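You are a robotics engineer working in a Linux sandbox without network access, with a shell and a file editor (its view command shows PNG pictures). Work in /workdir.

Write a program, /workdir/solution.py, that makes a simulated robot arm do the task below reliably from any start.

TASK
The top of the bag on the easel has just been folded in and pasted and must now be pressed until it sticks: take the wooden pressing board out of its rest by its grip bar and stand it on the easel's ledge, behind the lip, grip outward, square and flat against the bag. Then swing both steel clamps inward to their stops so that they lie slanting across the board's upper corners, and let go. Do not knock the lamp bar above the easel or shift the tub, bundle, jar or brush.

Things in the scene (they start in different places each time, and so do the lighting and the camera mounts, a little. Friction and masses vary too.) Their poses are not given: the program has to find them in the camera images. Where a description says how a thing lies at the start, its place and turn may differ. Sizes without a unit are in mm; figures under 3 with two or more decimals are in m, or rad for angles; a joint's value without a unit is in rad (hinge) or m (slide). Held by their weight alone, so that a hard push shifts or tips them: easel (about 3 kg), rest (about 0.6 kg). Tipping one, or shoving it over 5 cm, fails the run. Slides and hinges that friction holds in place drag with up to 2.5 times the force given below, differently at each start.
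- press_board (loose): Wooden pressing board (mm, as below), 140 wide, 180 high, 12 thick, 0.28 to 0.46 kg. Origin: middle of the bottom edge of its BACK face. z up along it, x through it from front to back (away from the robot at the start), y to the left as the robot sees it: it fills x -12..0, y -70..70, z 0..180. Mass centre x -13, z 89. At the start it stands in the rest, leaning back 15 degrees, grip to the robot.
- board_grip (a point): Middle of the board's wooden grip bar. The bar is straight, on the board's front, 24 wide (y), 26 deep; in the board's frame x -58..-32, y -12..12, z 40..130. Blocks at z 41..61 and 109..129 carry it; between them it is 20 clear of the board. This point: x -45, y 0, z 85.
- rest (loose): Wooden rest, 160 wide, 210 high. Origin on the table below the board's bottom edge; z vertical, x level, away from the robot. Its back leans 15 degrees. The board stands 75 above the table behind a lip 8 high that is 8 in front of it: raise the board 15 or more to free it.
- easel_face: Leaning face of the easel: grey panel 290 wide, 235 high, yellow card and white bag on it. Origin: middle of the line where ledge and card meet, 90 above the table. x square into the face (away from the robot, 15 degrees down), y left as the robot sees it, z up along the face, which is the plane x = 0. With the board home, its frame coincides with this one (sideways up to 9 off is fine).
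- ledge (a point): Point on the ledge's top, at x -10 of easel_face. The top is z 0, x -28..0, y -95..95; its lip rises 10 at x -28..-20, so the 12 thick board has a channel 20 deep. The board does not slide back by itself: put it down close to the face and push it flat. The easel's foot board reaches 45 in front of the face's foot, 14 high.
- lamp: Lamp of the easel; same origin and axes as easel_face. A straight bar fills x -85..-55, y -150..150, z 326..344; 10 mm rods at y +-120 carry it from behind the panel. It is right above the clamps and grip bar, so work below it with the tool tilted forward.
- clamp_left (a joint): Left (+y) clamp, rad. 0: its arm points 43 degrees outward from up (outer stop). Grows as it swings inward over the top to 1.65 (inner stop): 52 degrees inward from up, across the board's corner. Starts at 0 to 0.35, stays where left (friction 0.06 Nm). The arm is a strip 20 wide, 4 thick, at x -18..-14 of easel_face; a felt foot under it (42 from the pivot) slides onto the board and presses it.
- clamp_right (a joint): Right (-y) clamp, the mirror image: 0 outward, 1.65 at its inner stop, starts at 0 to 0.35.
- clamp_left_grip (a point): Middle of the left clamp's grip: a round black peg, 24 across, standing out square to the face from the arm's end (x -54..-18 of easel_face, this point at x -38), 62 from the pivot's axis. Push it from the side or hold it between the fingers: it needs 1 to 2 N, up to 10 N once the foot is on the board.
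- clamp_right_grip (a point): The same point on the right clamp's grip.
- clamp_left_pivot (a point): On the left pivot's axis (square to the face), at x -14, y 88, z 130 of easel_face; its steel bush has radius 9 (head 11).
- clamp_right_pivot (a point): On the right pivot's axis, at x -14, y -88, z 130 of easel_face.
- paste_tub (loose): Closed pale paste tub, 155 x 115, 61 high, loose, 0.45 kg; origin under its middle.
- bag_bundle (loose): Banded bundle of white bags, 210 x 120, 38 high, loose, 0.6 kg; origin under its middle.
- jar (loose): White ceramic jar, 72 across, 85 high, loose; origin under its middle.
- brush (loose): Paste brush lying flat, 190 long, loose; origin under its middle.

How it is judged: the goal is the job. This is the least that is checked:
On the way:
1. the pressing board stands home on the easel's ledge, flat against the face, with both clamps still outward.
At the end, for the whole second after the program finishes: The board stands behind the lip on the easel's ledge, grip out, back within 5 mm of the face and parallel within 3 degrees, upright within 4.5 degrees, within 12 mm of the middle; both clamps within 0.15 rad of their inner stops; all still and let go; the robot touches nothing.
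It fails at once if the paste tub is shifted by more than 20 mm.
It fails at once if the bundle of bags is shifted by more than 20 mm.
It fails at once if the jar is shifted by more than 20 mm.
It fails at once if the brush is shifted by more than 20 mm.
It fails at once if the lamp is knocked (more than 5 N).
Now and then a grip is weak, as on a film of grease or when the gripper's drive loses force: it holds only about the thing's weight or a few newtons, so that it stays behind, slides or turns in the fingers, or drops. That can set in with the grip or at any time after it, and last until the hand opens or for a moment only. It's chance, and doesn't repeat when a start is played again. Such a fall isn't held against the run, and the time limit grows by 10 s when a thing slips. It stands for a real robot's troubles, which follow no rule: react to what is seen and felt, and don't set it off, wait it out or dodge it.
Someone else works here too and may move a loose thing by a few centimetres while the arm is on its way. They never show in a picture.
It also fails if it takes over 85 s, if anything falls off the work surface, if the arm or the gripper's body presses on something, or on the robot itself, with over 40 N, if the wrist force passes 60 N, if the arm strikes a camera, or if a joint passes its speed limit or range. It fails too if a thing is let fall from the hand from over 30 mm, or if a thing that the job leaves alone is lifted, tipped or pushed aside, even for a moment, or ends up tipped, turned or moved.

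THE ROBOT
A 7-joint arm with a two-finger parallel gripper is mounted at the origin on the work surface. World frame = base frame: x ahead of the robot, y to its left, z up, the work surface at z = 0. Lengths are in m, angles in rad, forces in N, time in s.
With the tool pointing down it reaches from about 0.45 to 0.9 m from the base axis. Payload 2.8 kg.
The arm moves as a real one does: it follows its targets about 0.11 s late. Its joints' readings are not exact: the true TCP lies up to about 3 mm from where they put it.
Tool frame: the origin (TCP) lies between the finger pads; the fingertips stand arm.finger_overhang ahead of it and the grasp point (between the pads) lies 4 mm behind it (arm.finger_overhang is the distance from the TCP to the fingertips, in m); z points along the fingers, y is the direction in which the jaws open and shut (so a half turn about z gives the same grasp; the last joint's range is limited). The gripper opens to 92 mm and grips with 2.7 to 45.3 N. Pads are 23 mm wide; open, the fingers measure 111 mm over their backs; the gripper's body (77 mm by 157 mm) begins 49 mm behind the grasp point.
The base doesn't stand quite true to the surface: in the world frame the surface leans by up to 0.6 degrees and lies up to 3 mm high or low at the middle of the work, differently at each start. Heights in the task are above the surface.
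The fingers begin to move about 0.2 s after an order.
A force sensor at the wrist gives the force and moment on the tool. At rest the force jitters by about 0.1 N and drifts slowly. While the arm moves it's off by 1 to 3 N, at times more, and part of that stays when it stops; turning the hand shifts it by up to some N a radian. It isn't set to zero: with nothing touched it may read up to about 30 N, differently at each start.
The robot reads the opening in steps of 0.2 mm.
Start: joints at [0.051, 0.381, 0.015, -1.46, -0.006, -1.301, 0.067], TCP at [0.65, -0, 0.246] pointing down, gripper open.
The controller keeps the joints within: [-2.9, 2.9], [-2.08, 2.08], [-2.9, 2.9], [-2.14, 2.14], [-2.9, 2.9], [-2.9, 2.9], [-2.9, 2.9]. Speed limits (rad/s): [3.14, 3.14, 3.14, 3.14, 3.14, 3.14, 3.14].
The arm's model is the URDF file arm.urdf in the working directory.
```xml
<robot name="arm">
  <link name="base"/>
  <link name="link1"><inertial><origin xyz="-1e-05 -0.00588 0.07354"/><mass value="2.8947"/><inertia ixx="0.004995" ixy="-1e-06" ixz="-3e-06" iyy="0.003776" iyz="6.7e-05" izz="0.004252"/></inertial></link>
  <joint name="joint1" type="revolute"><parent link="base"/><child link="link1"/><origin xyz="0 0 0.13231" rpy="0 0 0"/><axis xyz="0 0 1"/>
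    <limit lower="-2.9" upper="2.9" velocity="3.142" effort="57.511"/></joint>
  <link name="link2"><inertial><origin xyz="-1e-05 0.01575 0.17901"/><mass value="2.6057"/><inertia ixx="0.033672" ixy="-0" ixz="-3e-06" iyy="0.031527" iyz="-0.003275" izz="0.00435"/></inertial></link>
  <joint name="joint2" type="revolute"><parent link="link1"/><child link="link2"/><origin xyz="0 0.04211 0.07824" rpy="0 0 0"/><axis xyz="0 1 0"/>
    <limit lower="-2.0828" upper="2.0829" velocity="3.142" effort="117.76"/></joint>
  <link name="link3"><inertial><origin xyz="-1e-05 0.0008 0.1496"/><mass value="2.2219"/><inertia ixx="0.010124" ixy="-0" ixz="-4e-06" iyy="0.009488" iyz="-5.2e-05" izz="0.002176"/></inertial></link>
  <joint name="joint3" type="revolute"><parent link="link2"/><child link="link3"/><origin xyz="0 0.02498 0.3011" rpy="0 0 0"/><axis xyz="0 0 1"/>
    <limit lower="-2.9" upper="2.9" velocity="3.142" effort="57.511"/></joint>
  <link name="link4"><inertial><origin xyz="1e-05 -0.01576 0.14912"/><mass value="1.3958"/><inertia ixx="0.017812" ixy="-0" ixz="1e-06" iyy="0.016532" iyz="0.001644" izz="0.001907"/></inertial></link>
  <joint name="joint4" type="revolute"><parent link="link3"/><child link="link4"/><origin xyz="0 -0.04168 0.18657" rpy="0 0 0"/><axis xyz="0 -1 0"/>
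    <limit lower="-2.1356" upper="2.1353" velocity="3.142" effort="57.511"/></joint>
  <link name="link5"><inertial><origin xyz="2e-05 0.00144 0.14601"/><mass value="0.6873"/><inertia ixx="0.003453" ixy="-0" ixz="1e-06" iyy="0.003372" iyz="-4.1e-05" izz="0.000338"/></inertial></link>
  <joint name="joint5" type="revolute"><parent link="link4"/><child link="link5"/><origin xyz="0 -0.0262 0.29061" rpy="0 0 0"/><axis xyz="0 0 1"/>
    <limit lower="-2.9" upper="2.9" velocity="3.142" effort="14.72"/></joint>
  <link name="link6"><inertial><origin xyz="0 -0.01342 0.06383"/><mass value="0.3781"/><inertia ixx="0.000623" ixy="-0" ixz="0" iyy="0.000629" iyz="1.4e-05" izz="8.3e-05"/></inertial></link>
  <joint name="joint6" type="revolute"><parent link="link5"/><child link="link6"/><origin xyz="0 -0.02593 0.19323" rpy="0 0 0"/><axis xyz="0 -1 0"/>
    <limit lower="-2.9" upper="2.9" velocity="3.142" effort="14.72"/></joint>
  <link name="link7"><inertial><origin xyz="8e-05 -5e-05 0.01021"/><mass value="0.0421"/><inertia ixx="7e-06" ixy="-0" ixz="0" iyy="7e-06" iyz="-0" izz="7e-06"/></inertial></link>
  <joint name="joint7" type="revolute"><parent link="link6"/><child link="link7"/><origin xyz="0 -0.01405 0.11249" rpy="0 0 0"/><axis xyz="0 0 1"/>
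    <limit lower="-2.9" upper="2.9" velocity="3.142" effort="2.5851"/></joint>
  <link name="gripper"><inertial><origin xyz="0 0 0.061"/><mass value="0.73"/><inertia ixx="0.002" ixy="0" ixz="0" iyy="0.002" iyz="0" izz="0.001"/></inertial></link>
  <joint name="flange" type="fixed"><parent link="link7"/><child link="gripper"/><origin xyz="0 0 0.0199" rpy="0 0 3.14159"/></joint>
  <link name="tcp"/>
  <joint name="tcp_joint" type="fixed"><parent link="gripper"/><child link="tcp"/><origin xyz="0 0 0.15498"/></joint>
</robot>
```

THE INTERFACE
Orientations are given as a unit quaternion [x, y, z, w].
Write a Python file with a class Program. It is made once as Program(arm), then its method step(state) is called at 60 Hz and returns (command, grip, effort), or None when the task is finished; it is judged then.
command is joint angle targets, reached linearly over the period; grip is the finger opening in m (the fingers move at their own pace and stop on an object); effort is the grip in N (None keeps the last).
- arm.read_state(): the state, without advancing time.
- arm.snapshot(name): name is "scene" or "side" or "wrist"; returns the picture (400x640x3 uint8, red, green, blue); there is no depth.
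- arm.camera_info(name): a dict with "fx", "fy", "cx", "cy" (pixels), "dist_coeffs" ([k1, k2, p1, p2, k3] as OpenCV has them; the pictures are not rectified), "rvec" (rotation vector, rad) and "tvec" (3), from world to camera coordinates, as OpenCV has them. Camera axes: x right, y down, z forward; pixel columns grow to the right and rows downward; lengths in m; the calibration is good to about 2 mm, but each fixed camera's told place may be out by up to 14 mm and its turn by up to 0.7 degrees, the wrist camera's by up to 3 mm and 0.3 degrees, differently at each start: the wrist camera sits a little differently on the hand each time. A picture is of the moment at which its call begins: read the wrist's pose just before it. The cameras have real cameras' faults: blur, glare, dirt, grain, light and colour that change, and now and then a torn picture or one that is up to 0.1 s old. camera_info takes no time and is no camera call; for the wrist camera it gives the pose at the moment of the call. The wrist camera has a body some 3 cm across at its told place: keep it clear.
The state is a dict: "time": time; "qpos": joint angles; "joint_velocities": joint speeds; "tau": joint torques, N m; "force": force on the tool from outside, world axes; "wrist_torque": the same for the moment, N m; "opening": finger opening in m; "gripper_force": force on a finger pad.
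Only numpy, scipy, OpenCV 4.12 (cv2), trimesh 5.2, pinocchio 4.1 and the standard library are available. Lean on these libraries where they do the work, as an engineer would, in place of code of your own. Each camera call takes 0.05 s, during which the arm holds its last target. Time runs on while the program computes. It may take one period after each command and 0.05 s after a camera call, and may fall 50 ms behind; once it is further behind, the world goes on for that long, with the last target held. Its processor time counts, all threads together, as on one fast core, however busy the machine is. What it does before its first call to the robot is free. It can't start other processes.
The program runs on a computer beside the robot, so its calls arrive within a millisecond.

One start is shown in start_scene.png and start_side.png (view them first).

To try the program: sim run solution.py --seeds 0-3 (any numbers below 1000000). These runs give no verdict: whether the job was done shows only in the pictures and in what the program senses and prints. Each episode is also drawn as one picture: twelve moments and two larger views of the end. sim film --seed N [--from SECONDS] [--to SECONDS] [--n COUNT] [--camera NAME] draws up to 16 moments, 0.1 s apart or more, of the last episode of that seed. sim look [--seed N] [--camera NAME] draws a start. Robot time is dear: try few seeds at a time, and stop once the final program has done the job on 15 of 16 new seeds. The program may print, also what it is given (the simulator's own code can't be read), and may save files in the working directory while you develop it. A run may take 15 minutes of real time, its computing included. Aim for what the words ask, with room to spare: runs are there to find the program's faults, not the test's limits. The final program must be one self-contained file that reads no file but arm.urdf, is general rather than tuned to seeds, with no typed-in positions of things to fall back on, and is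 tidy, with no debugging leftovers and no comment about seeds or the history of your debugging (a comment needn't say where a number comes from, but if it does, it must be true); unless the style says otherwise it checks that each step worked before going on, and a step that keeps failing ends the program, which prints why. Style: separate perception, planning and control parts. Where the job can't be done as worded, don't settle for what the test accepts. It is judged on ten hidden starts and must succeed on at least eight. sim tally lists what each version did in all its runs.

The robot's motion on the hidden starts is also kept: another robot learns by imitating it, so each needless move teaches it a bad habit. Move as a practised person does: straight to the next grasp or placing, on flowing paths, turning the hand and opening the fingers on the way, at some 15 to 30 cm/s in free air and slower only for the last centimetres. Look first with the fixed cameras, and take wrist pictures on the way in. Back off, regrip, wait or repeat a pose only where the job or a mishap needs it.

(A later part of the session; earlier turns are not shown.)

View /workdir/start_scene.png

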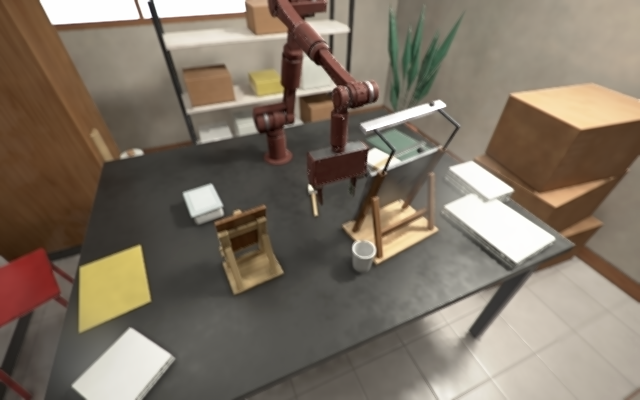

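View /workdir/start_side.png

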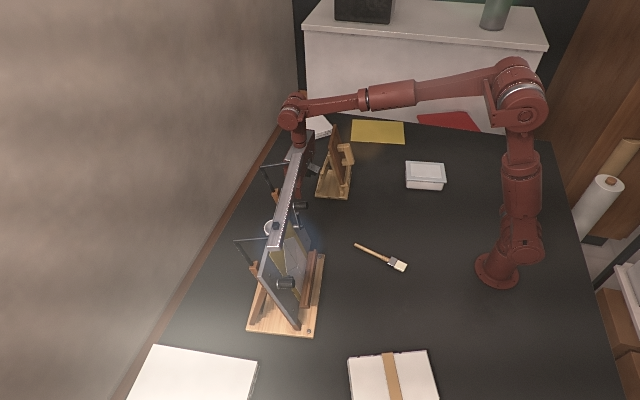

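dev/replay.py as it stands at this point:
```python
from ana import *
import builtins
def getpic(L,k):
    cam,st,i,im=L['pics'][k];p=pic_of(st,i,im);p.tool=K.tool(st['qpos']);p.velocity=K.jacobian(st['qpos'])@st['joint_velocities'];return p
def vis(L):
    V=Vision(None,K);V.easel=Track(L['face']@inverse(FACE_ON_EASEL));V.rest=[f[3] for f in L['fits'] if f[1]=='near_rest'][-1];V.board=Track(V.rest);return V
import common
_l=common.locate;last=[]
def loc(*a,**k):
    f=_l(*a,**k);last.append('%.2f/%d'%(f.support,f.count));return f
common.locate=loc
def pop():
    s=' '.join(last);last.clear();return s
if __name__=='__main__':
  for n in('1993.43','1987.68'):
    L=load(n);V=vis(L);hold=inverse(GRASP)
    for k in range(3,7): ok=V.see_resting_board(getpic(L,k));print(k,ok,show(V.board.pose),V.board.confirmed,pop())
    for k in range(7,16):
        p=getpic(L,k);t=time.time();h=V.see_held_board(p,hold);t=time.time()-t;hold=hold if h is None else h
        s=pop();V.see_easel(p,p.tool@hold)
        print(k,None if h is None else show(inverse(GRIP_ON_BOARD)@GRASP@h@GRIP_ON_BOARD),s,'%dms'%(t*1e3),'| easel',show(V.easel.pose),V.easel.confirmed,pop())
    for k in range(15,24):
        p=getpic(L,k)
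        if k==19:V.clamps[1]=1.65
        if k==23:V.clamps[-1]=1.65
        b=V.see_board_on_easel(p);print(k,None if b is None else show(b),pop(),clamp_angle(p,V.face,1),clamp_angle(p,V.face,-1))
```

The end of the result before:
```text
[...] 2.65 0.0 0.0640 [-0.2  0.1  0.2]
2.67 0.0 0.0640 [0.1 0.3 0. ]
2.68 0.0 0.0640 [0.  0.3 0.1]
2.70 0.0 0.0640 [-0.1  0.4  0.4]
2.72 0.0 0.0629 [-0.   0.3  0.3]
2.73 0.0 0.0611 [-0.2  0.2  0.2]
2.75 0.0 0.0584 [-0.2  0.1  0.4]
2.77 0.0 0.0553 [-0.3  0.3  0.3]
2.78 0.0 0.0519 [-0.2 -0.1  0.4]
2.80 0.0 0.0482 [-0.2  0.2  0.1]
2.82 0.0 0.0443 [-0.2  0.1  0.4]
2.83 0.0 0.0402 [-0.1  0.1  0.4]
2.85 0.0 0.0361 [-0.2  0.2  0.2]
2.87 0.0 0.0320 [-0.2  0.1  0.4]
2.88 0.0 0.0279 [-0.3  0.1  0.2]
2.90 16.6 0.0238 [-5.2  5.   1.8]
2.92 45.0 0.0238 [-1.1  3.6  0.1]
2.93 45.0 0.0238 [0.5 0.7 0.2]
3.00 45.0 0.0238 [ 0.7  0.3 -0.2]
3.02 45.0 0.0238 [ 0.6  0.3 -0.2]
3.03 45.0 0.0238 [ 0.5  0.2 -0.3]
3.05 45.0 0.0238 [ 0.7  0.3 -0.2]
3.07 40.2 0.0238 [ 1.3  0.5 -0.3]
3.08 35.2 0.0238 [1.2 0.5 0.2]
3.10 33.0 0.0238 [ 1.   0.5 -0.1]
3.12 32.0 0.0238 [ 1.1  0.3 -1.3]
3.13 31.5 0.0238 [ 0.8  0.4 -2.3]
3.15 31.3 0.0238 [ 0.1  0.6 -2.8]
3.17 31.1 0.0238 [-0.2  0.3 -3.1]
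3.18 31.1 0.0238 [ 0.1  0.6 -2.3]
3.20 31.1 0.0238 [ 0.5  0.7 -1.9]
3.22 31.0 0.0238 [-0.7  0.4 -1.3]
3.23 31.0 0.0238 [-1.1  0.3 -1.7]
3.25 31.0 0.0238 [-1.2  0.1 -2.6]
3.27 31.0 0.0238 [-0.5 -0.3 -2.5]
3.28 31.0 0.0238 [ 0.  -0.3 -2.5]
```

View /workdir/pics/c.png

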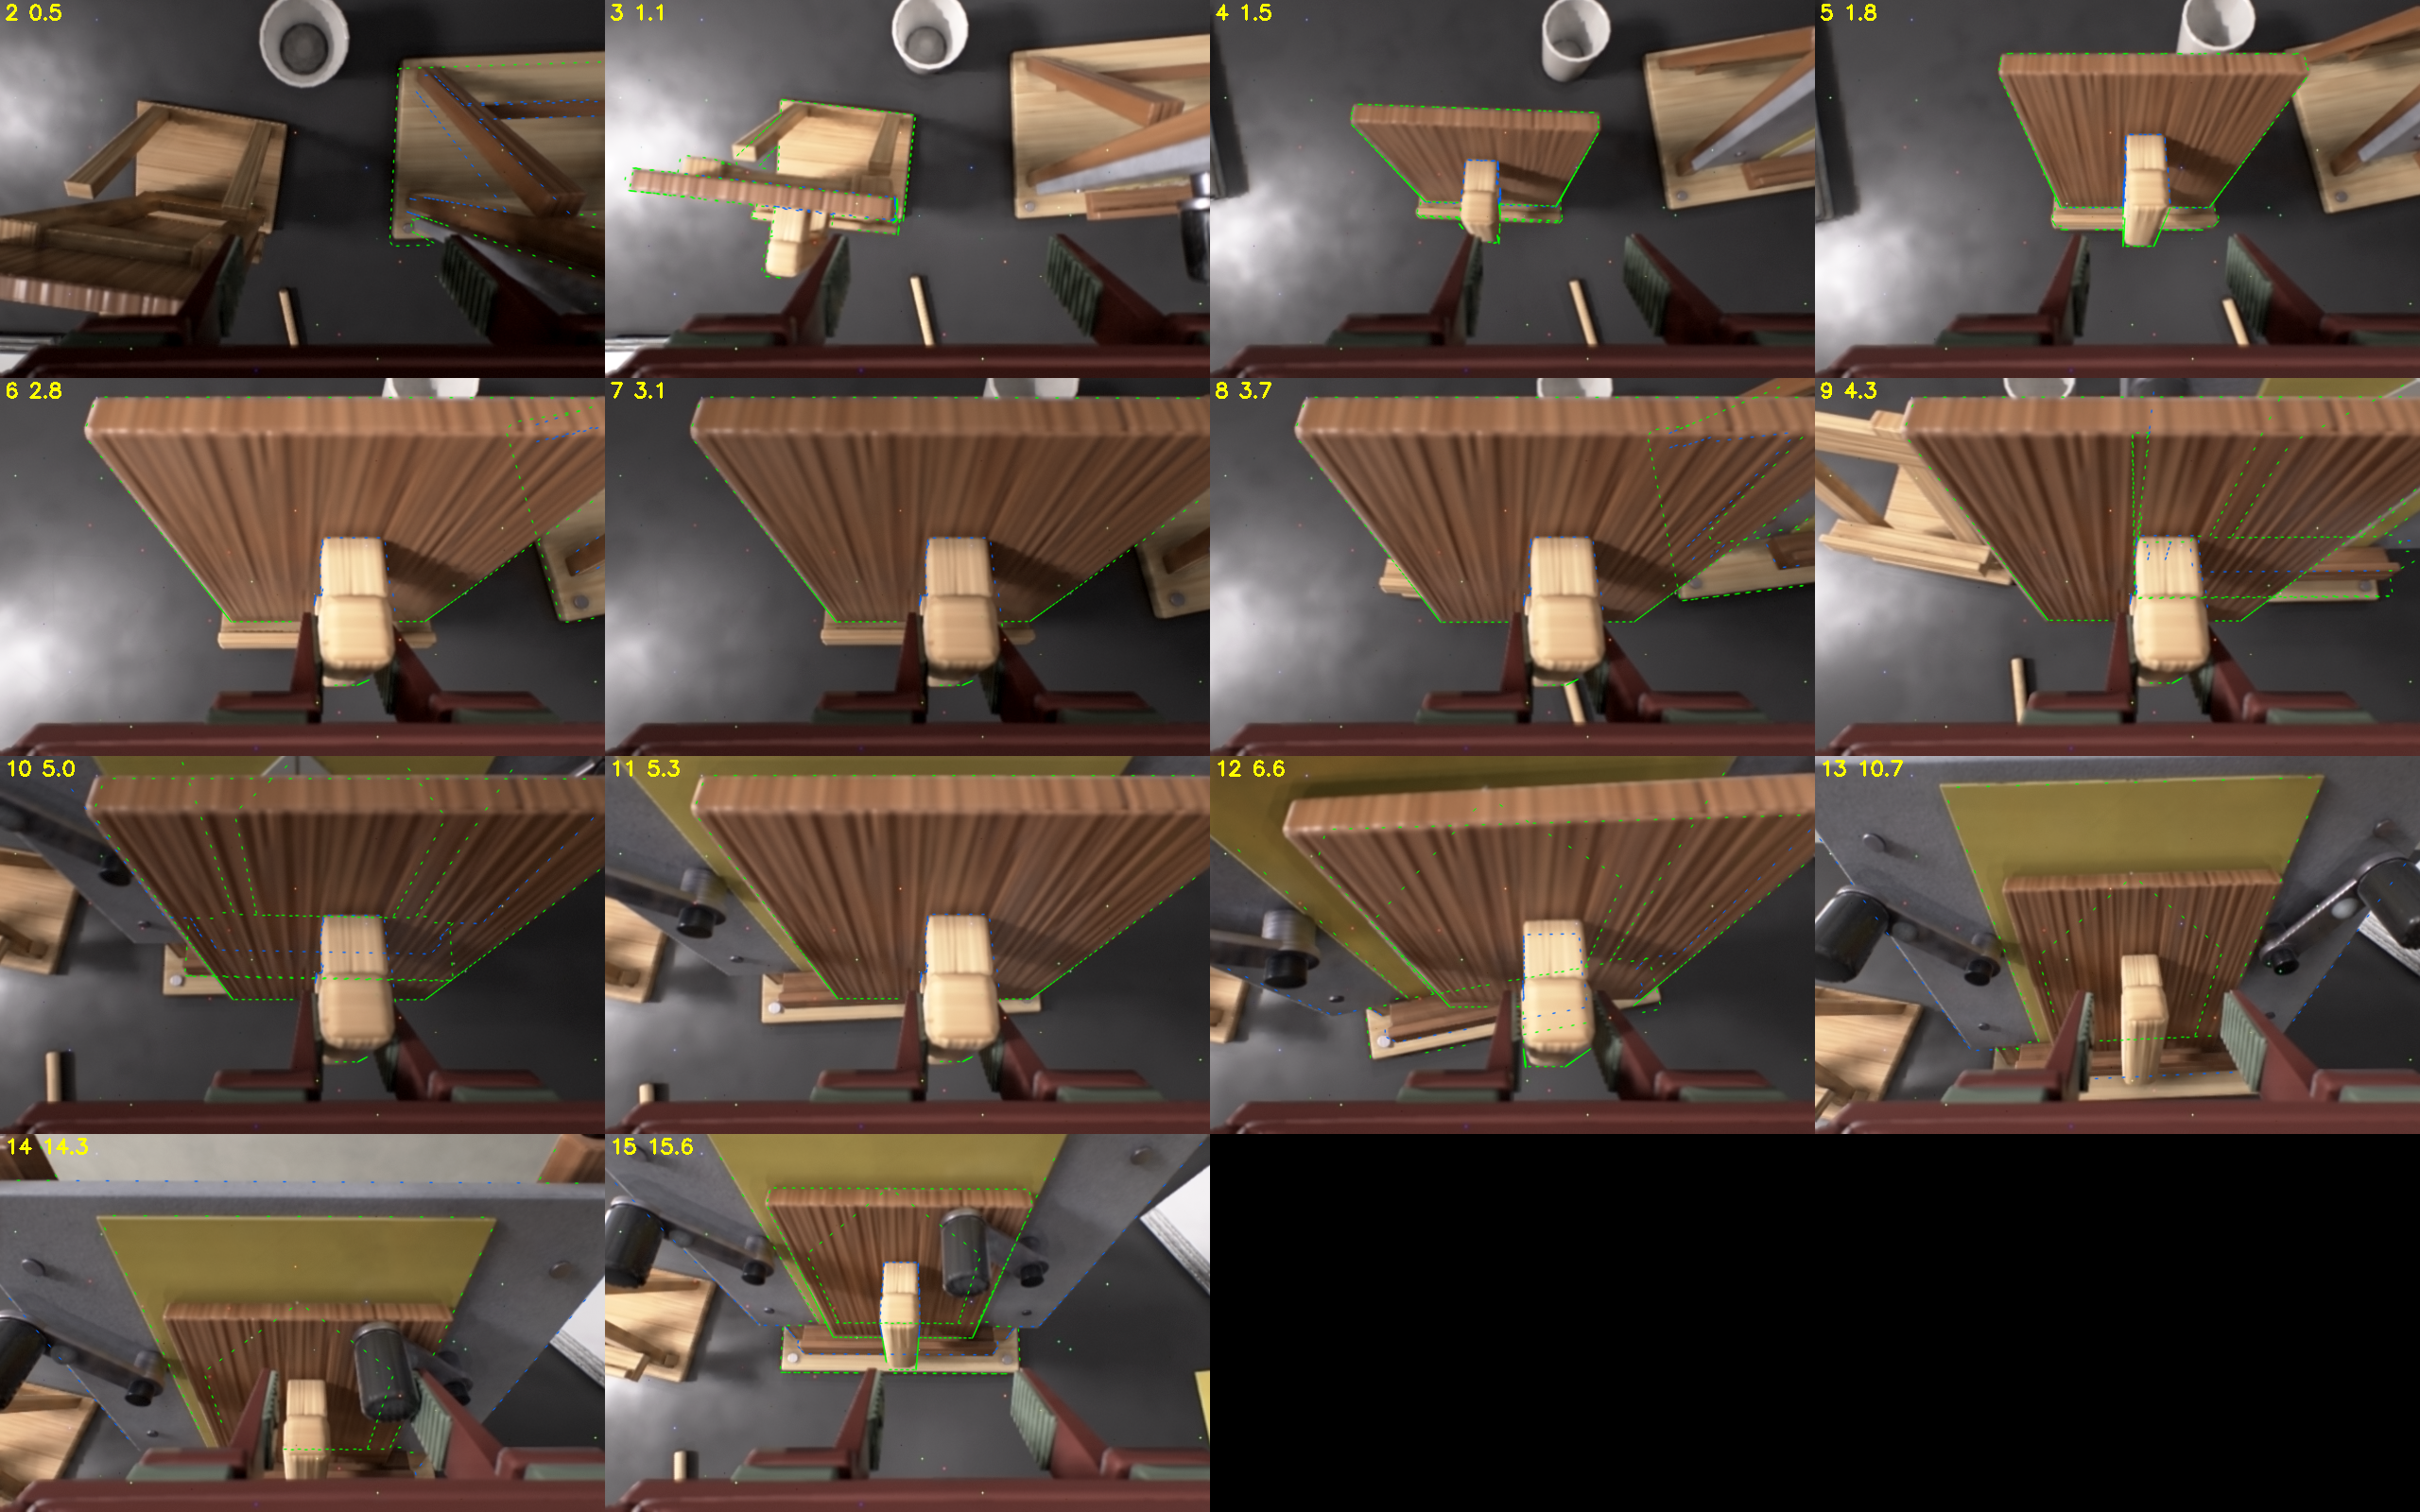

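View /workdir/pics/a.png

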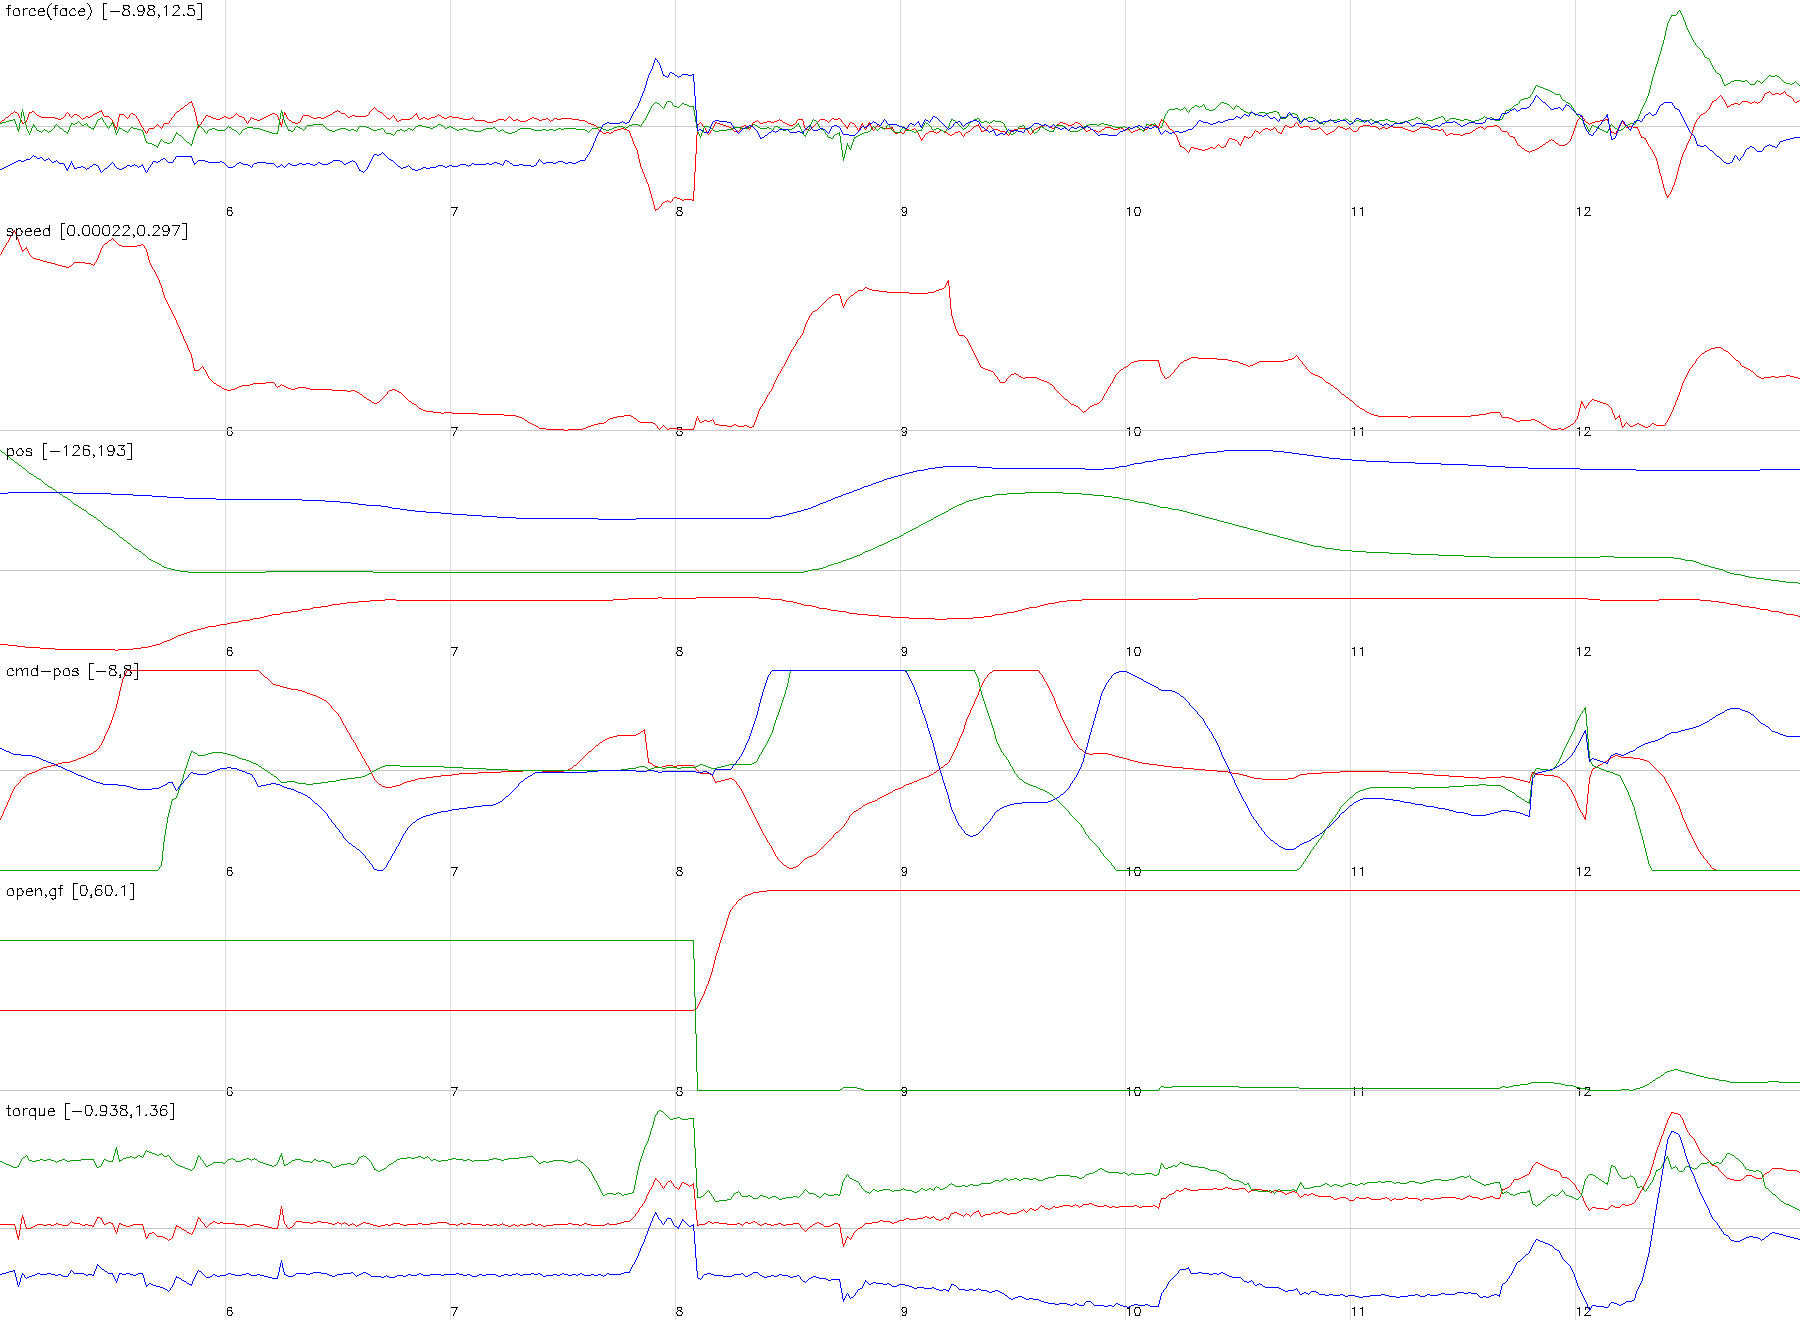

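```bash
cd /workdir; cat > dev/bundle2.py <<'E'
from replay import *
from scipy.spatial import cKDTree
runs=[]
D=pickle.load(open('/workdir/data/survey0.pkl','rb'));W=[d for d in D if d[0]=='wrist'];W=[W[0]]+W[1::2]
runs.append([frame((.593,.242,.005),10*DEG),[(pic_of(*w[1:]),None,0) for w in W]])
for n,E,ks in(('1987.68',(552,247,1,-8.2),[2,7,15,16,19]),('2425.62',(564.7,-233,0,10.2),[2,13,14]),('2423.48',(593.3,-239.5,-1,5.1),[2,13,14,15]),('2443.57',(569.7,-259.6,.4,-3.4),[2,13,14,15])):
    L=load(n);T=frame(np.array(E[:3])*MM,E[3]*DEG);P=[]
    for k in ks:
        p=getpic(L,k);P.append((p,None if k==2 else p.tool@inverse(GRASP) if k==7 else T@FACE_ON_EASEL,k in(14,19) or (k==15 and n!='1987.68')))
    runs.append([T,P])
B=EASEL;orig=[(b.pose.copy(),b.half.copy()) for b in B];o0=12*len(runs);N=o0+6*len(B);x=np.zeros(N)
sig=np.full(N,.005);sig[:o0]=np.tile(np.r_[spread_of(1.7,1.7,1.7,.17,.17,.17),spread_of(20,20,4,.4,.4,4)],len(runs))
for k in (6,7):sig[o0+6*k:o0+6+6*k]=3e-4
sig[o0+36+4]=.003;sig[o0+4:o0+6]=3e-4;sig[o0+24:o0+26]=3e-4;sig[o0+30:o0+32]=3e-4;sig[o0+18:o0+20]=3e-4
V0={id(p):p.view.copy() for _,P in runs for p,_,_ in P}
def others(T,b,c): return placed(clamp_boxes(1,1.65 if c else .15)+clamp_boxes(-1,.15),T@FACE_ON_EASEL)+([] if b is None else placed(BOARD,b))
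for it,reach in enumerate([9,9,7,6,5,4,3,3,3]):
    A=[];r=[];w=[];M=Model(B,.008);own=np.concatenate([np.full(len(Model([b],.008).points),i) for i,b in enumerate(B)])
    for j,(T0,P) in enumerate(runs):
        T=T0@twisted(x[12*j+6:12*j+12])
        for p,bd,c in P:
            p.view=inverse(twisted(x[12*j:12*j+6]))@V0[id(p)];p.eye=inverse(p.view)[:3,3]
            e=Edges(M,T,p,others(T,bd,c))
            if len(e)<5:continue
            ix=cKDTree(apply(T,M.points)).query(e.points)[1]
            o,pw=strongest_offsets(e.strength(reach+1));J=np.zeros((len(e),N))
            J[:,12*j:12*j+6]=-e.jacobian(inverse(p.view));J[:,12*j+6:12*j+12]=e.jacobian(T)
            for i,b in enumerate(B):
                m=np.nonzero(own[ix]==i)[0];pull=e.jacobian(T@b.pose)[m,:3];loc=apply(inverse(T@b.pose),e.points[m])
                for a in range(3):
                    for s,sg in enumerate((-1,1)):J[m,o0+6*i+2*a+s]=pull[:,a]*(np.abs(loc[:,a]-sg*b.half[a])<1e-6)
            A.append(J);r.append(o);w.append(pw*e.weight*(1 if j else .4))
    A=np.vstack(A);r=np.concatenate(r);w0=np.concatenate(w);dx=np.zeros(N)
    for tol in (reach/2,reach/3,1):
        w=.3*w0/(1+((r-A@dx)/tol)**2)**2;H=A.T@(w[:,None]*A)+np.diag(sig**-2);dx=np.linalg.solve(H,A.T@(w*r)-x/sig**2)
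    x+=dx
    for i,b in enumerate(B):
        P,h=orig[i];d=x[o0+6*i:o0+6*i+6].reshape(3,2);b.pose=P@frame(d.mean(1));b.half=np.maximum(h+(d[:,1]-d[:,0])/2,2e-4)
sd=np.sqrt(np.linalg.inv(H).diagonal());ims=[]
for j,(T0,P) in enumerate(runs):
    T=T0@twisted(x[12*j+6:12*j+12]);print(show(twisted(x[12*j:12*j+6])),show(T))
    for p,bd,c in P[:1]+(P[2:3] if j==3 else []):ims.append(draw(p,[(Model(B,.008),T,others(T,bd,c))],1.5))
for i in range(len(B)):
    s=slice(o0+6*i,o0+6*i+6);print('  ',i,orig[i][1]*2000,np.where(sd[s]<.002,x[s]*1000,np.nan))
mont(ims,2,'/workdir/pics/a.png')
E
python3 dev/bundle2.py
```

View /workdir/pics/a.png

```text
[-0.  -1.8  0.8  0.1  0.   0.6] [595.2 242.5   5.1   0.3   0.2   9.6]
[ 0.9 -0.8 -1.6  0.2  0.1  0.3] [553.  244.9   2.4  -0.3   0.2  -8.5]
[0.3 0.4 0.9 0.1 0.  0.1] [ 563.  -233.6    1.4   -0.3    0.5   10.2]
[ 0.2 -0.1  0.1 -0.1 -0.1  0.2] [ 591.1 -239.1   -2.2    0.3   -0.     5.2]
[-0.2 -1.4  1.3 -0.  -0.1  0.2] [ 570.9 -258.7   -0.5    0.3   -0.2   -3.4]
   0 [200. 290.  14.] [ 2.8  6.1 -0.1  0.6  0.1 -0.1]
   1 [ 30. 300.  18.] [nan nan nan nan nan nan]
   2 [ 12. 290. 244.] [-0.  -0.5  0.4 -0.8  1.1  1.2]
   3 [  1.5 160.  225. ] [-0.1  0.  -0.3  0.6 -0.7  0.1]
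   4 [  1. 120. 118.] [-0.   0.  -0.   0.6 -0.4  nan]
   5 [ 1.  84.8 84.8] [-0.   0.  -3.3  1.2  nan  0.7]
   6 [ 30. 190.  14.] [ 0.1  0.   0.   0.   1.4 -0. ]
   7 [  8. 190.  10.] [ 0. -0.  0. -0. -0. -0.]
   8 [ 12. 224.  24.] [ 1.8 -4.4  nan  nan  nan  nan]
   9 [ 16.  20. 324.] [ 1.8  1.6  0.1  0.8  nan -0.1]
   10 [ 16.   16.  222.7] [ nan -0.2 -5.  -2.2  nan  nan]
   11 [ 16.  20. 324.] [-0.6  1.6  0.6 -1.2  nan  nan]
   12 [ 16.   16.  222.7] [ 5.4  2.9 -1.7  3.1  nan  nan]
```

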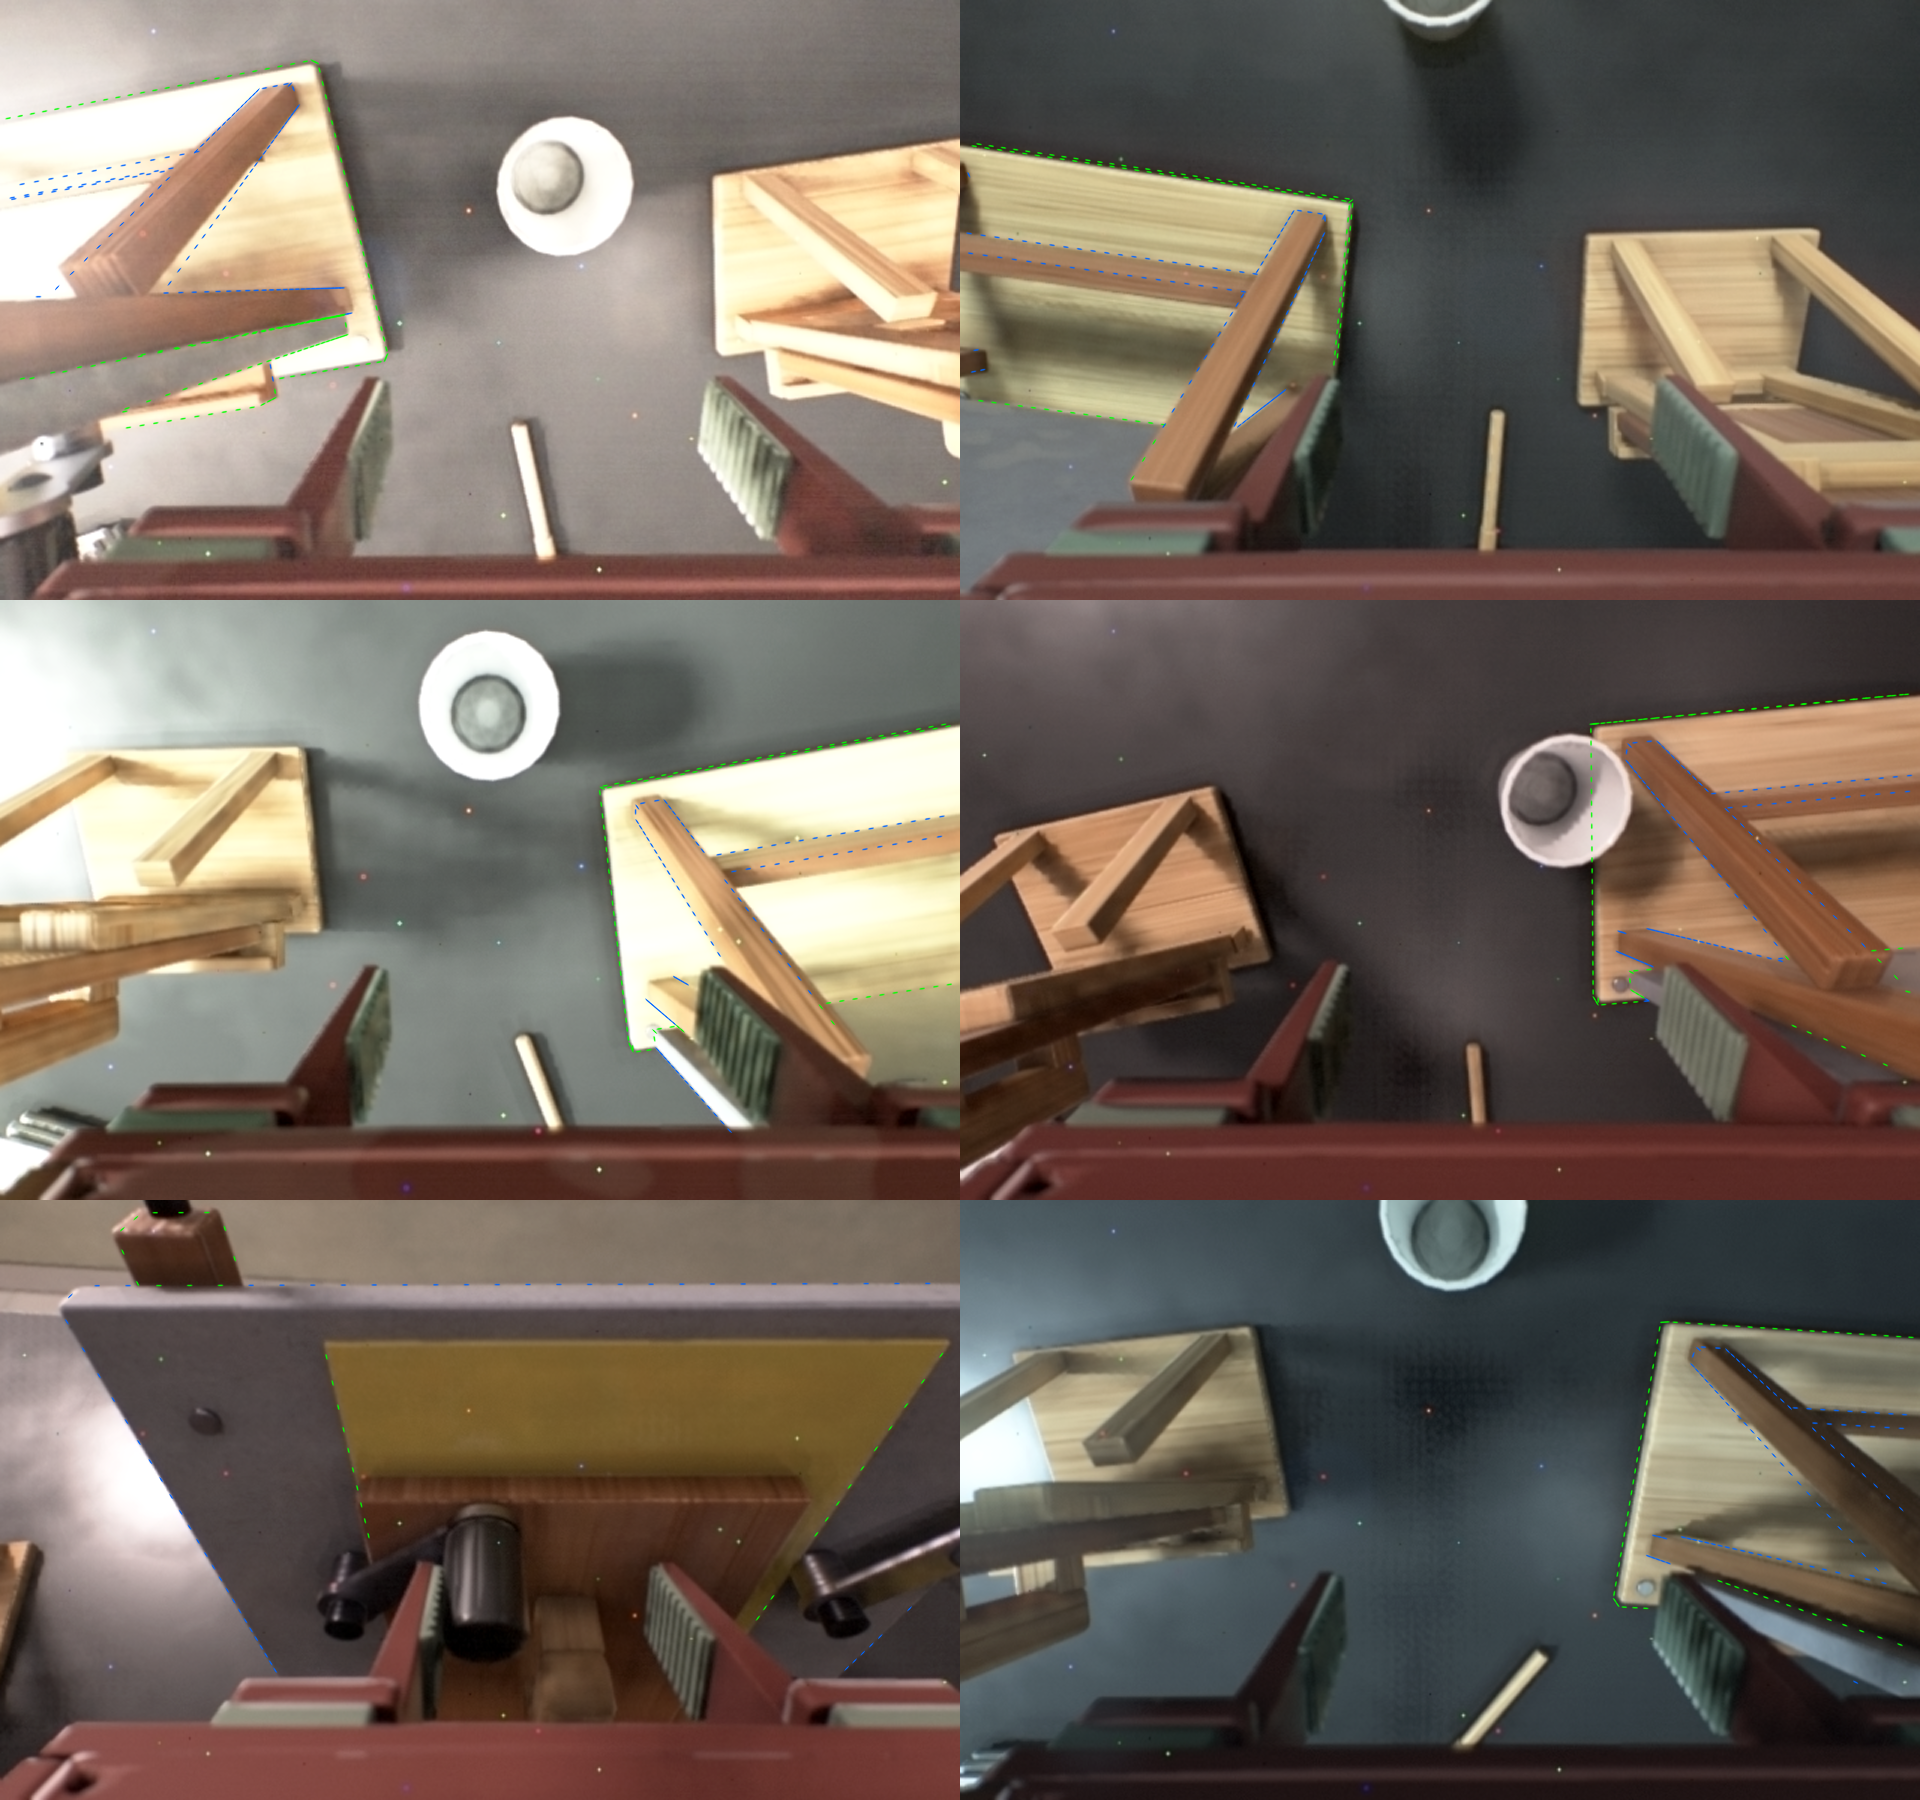

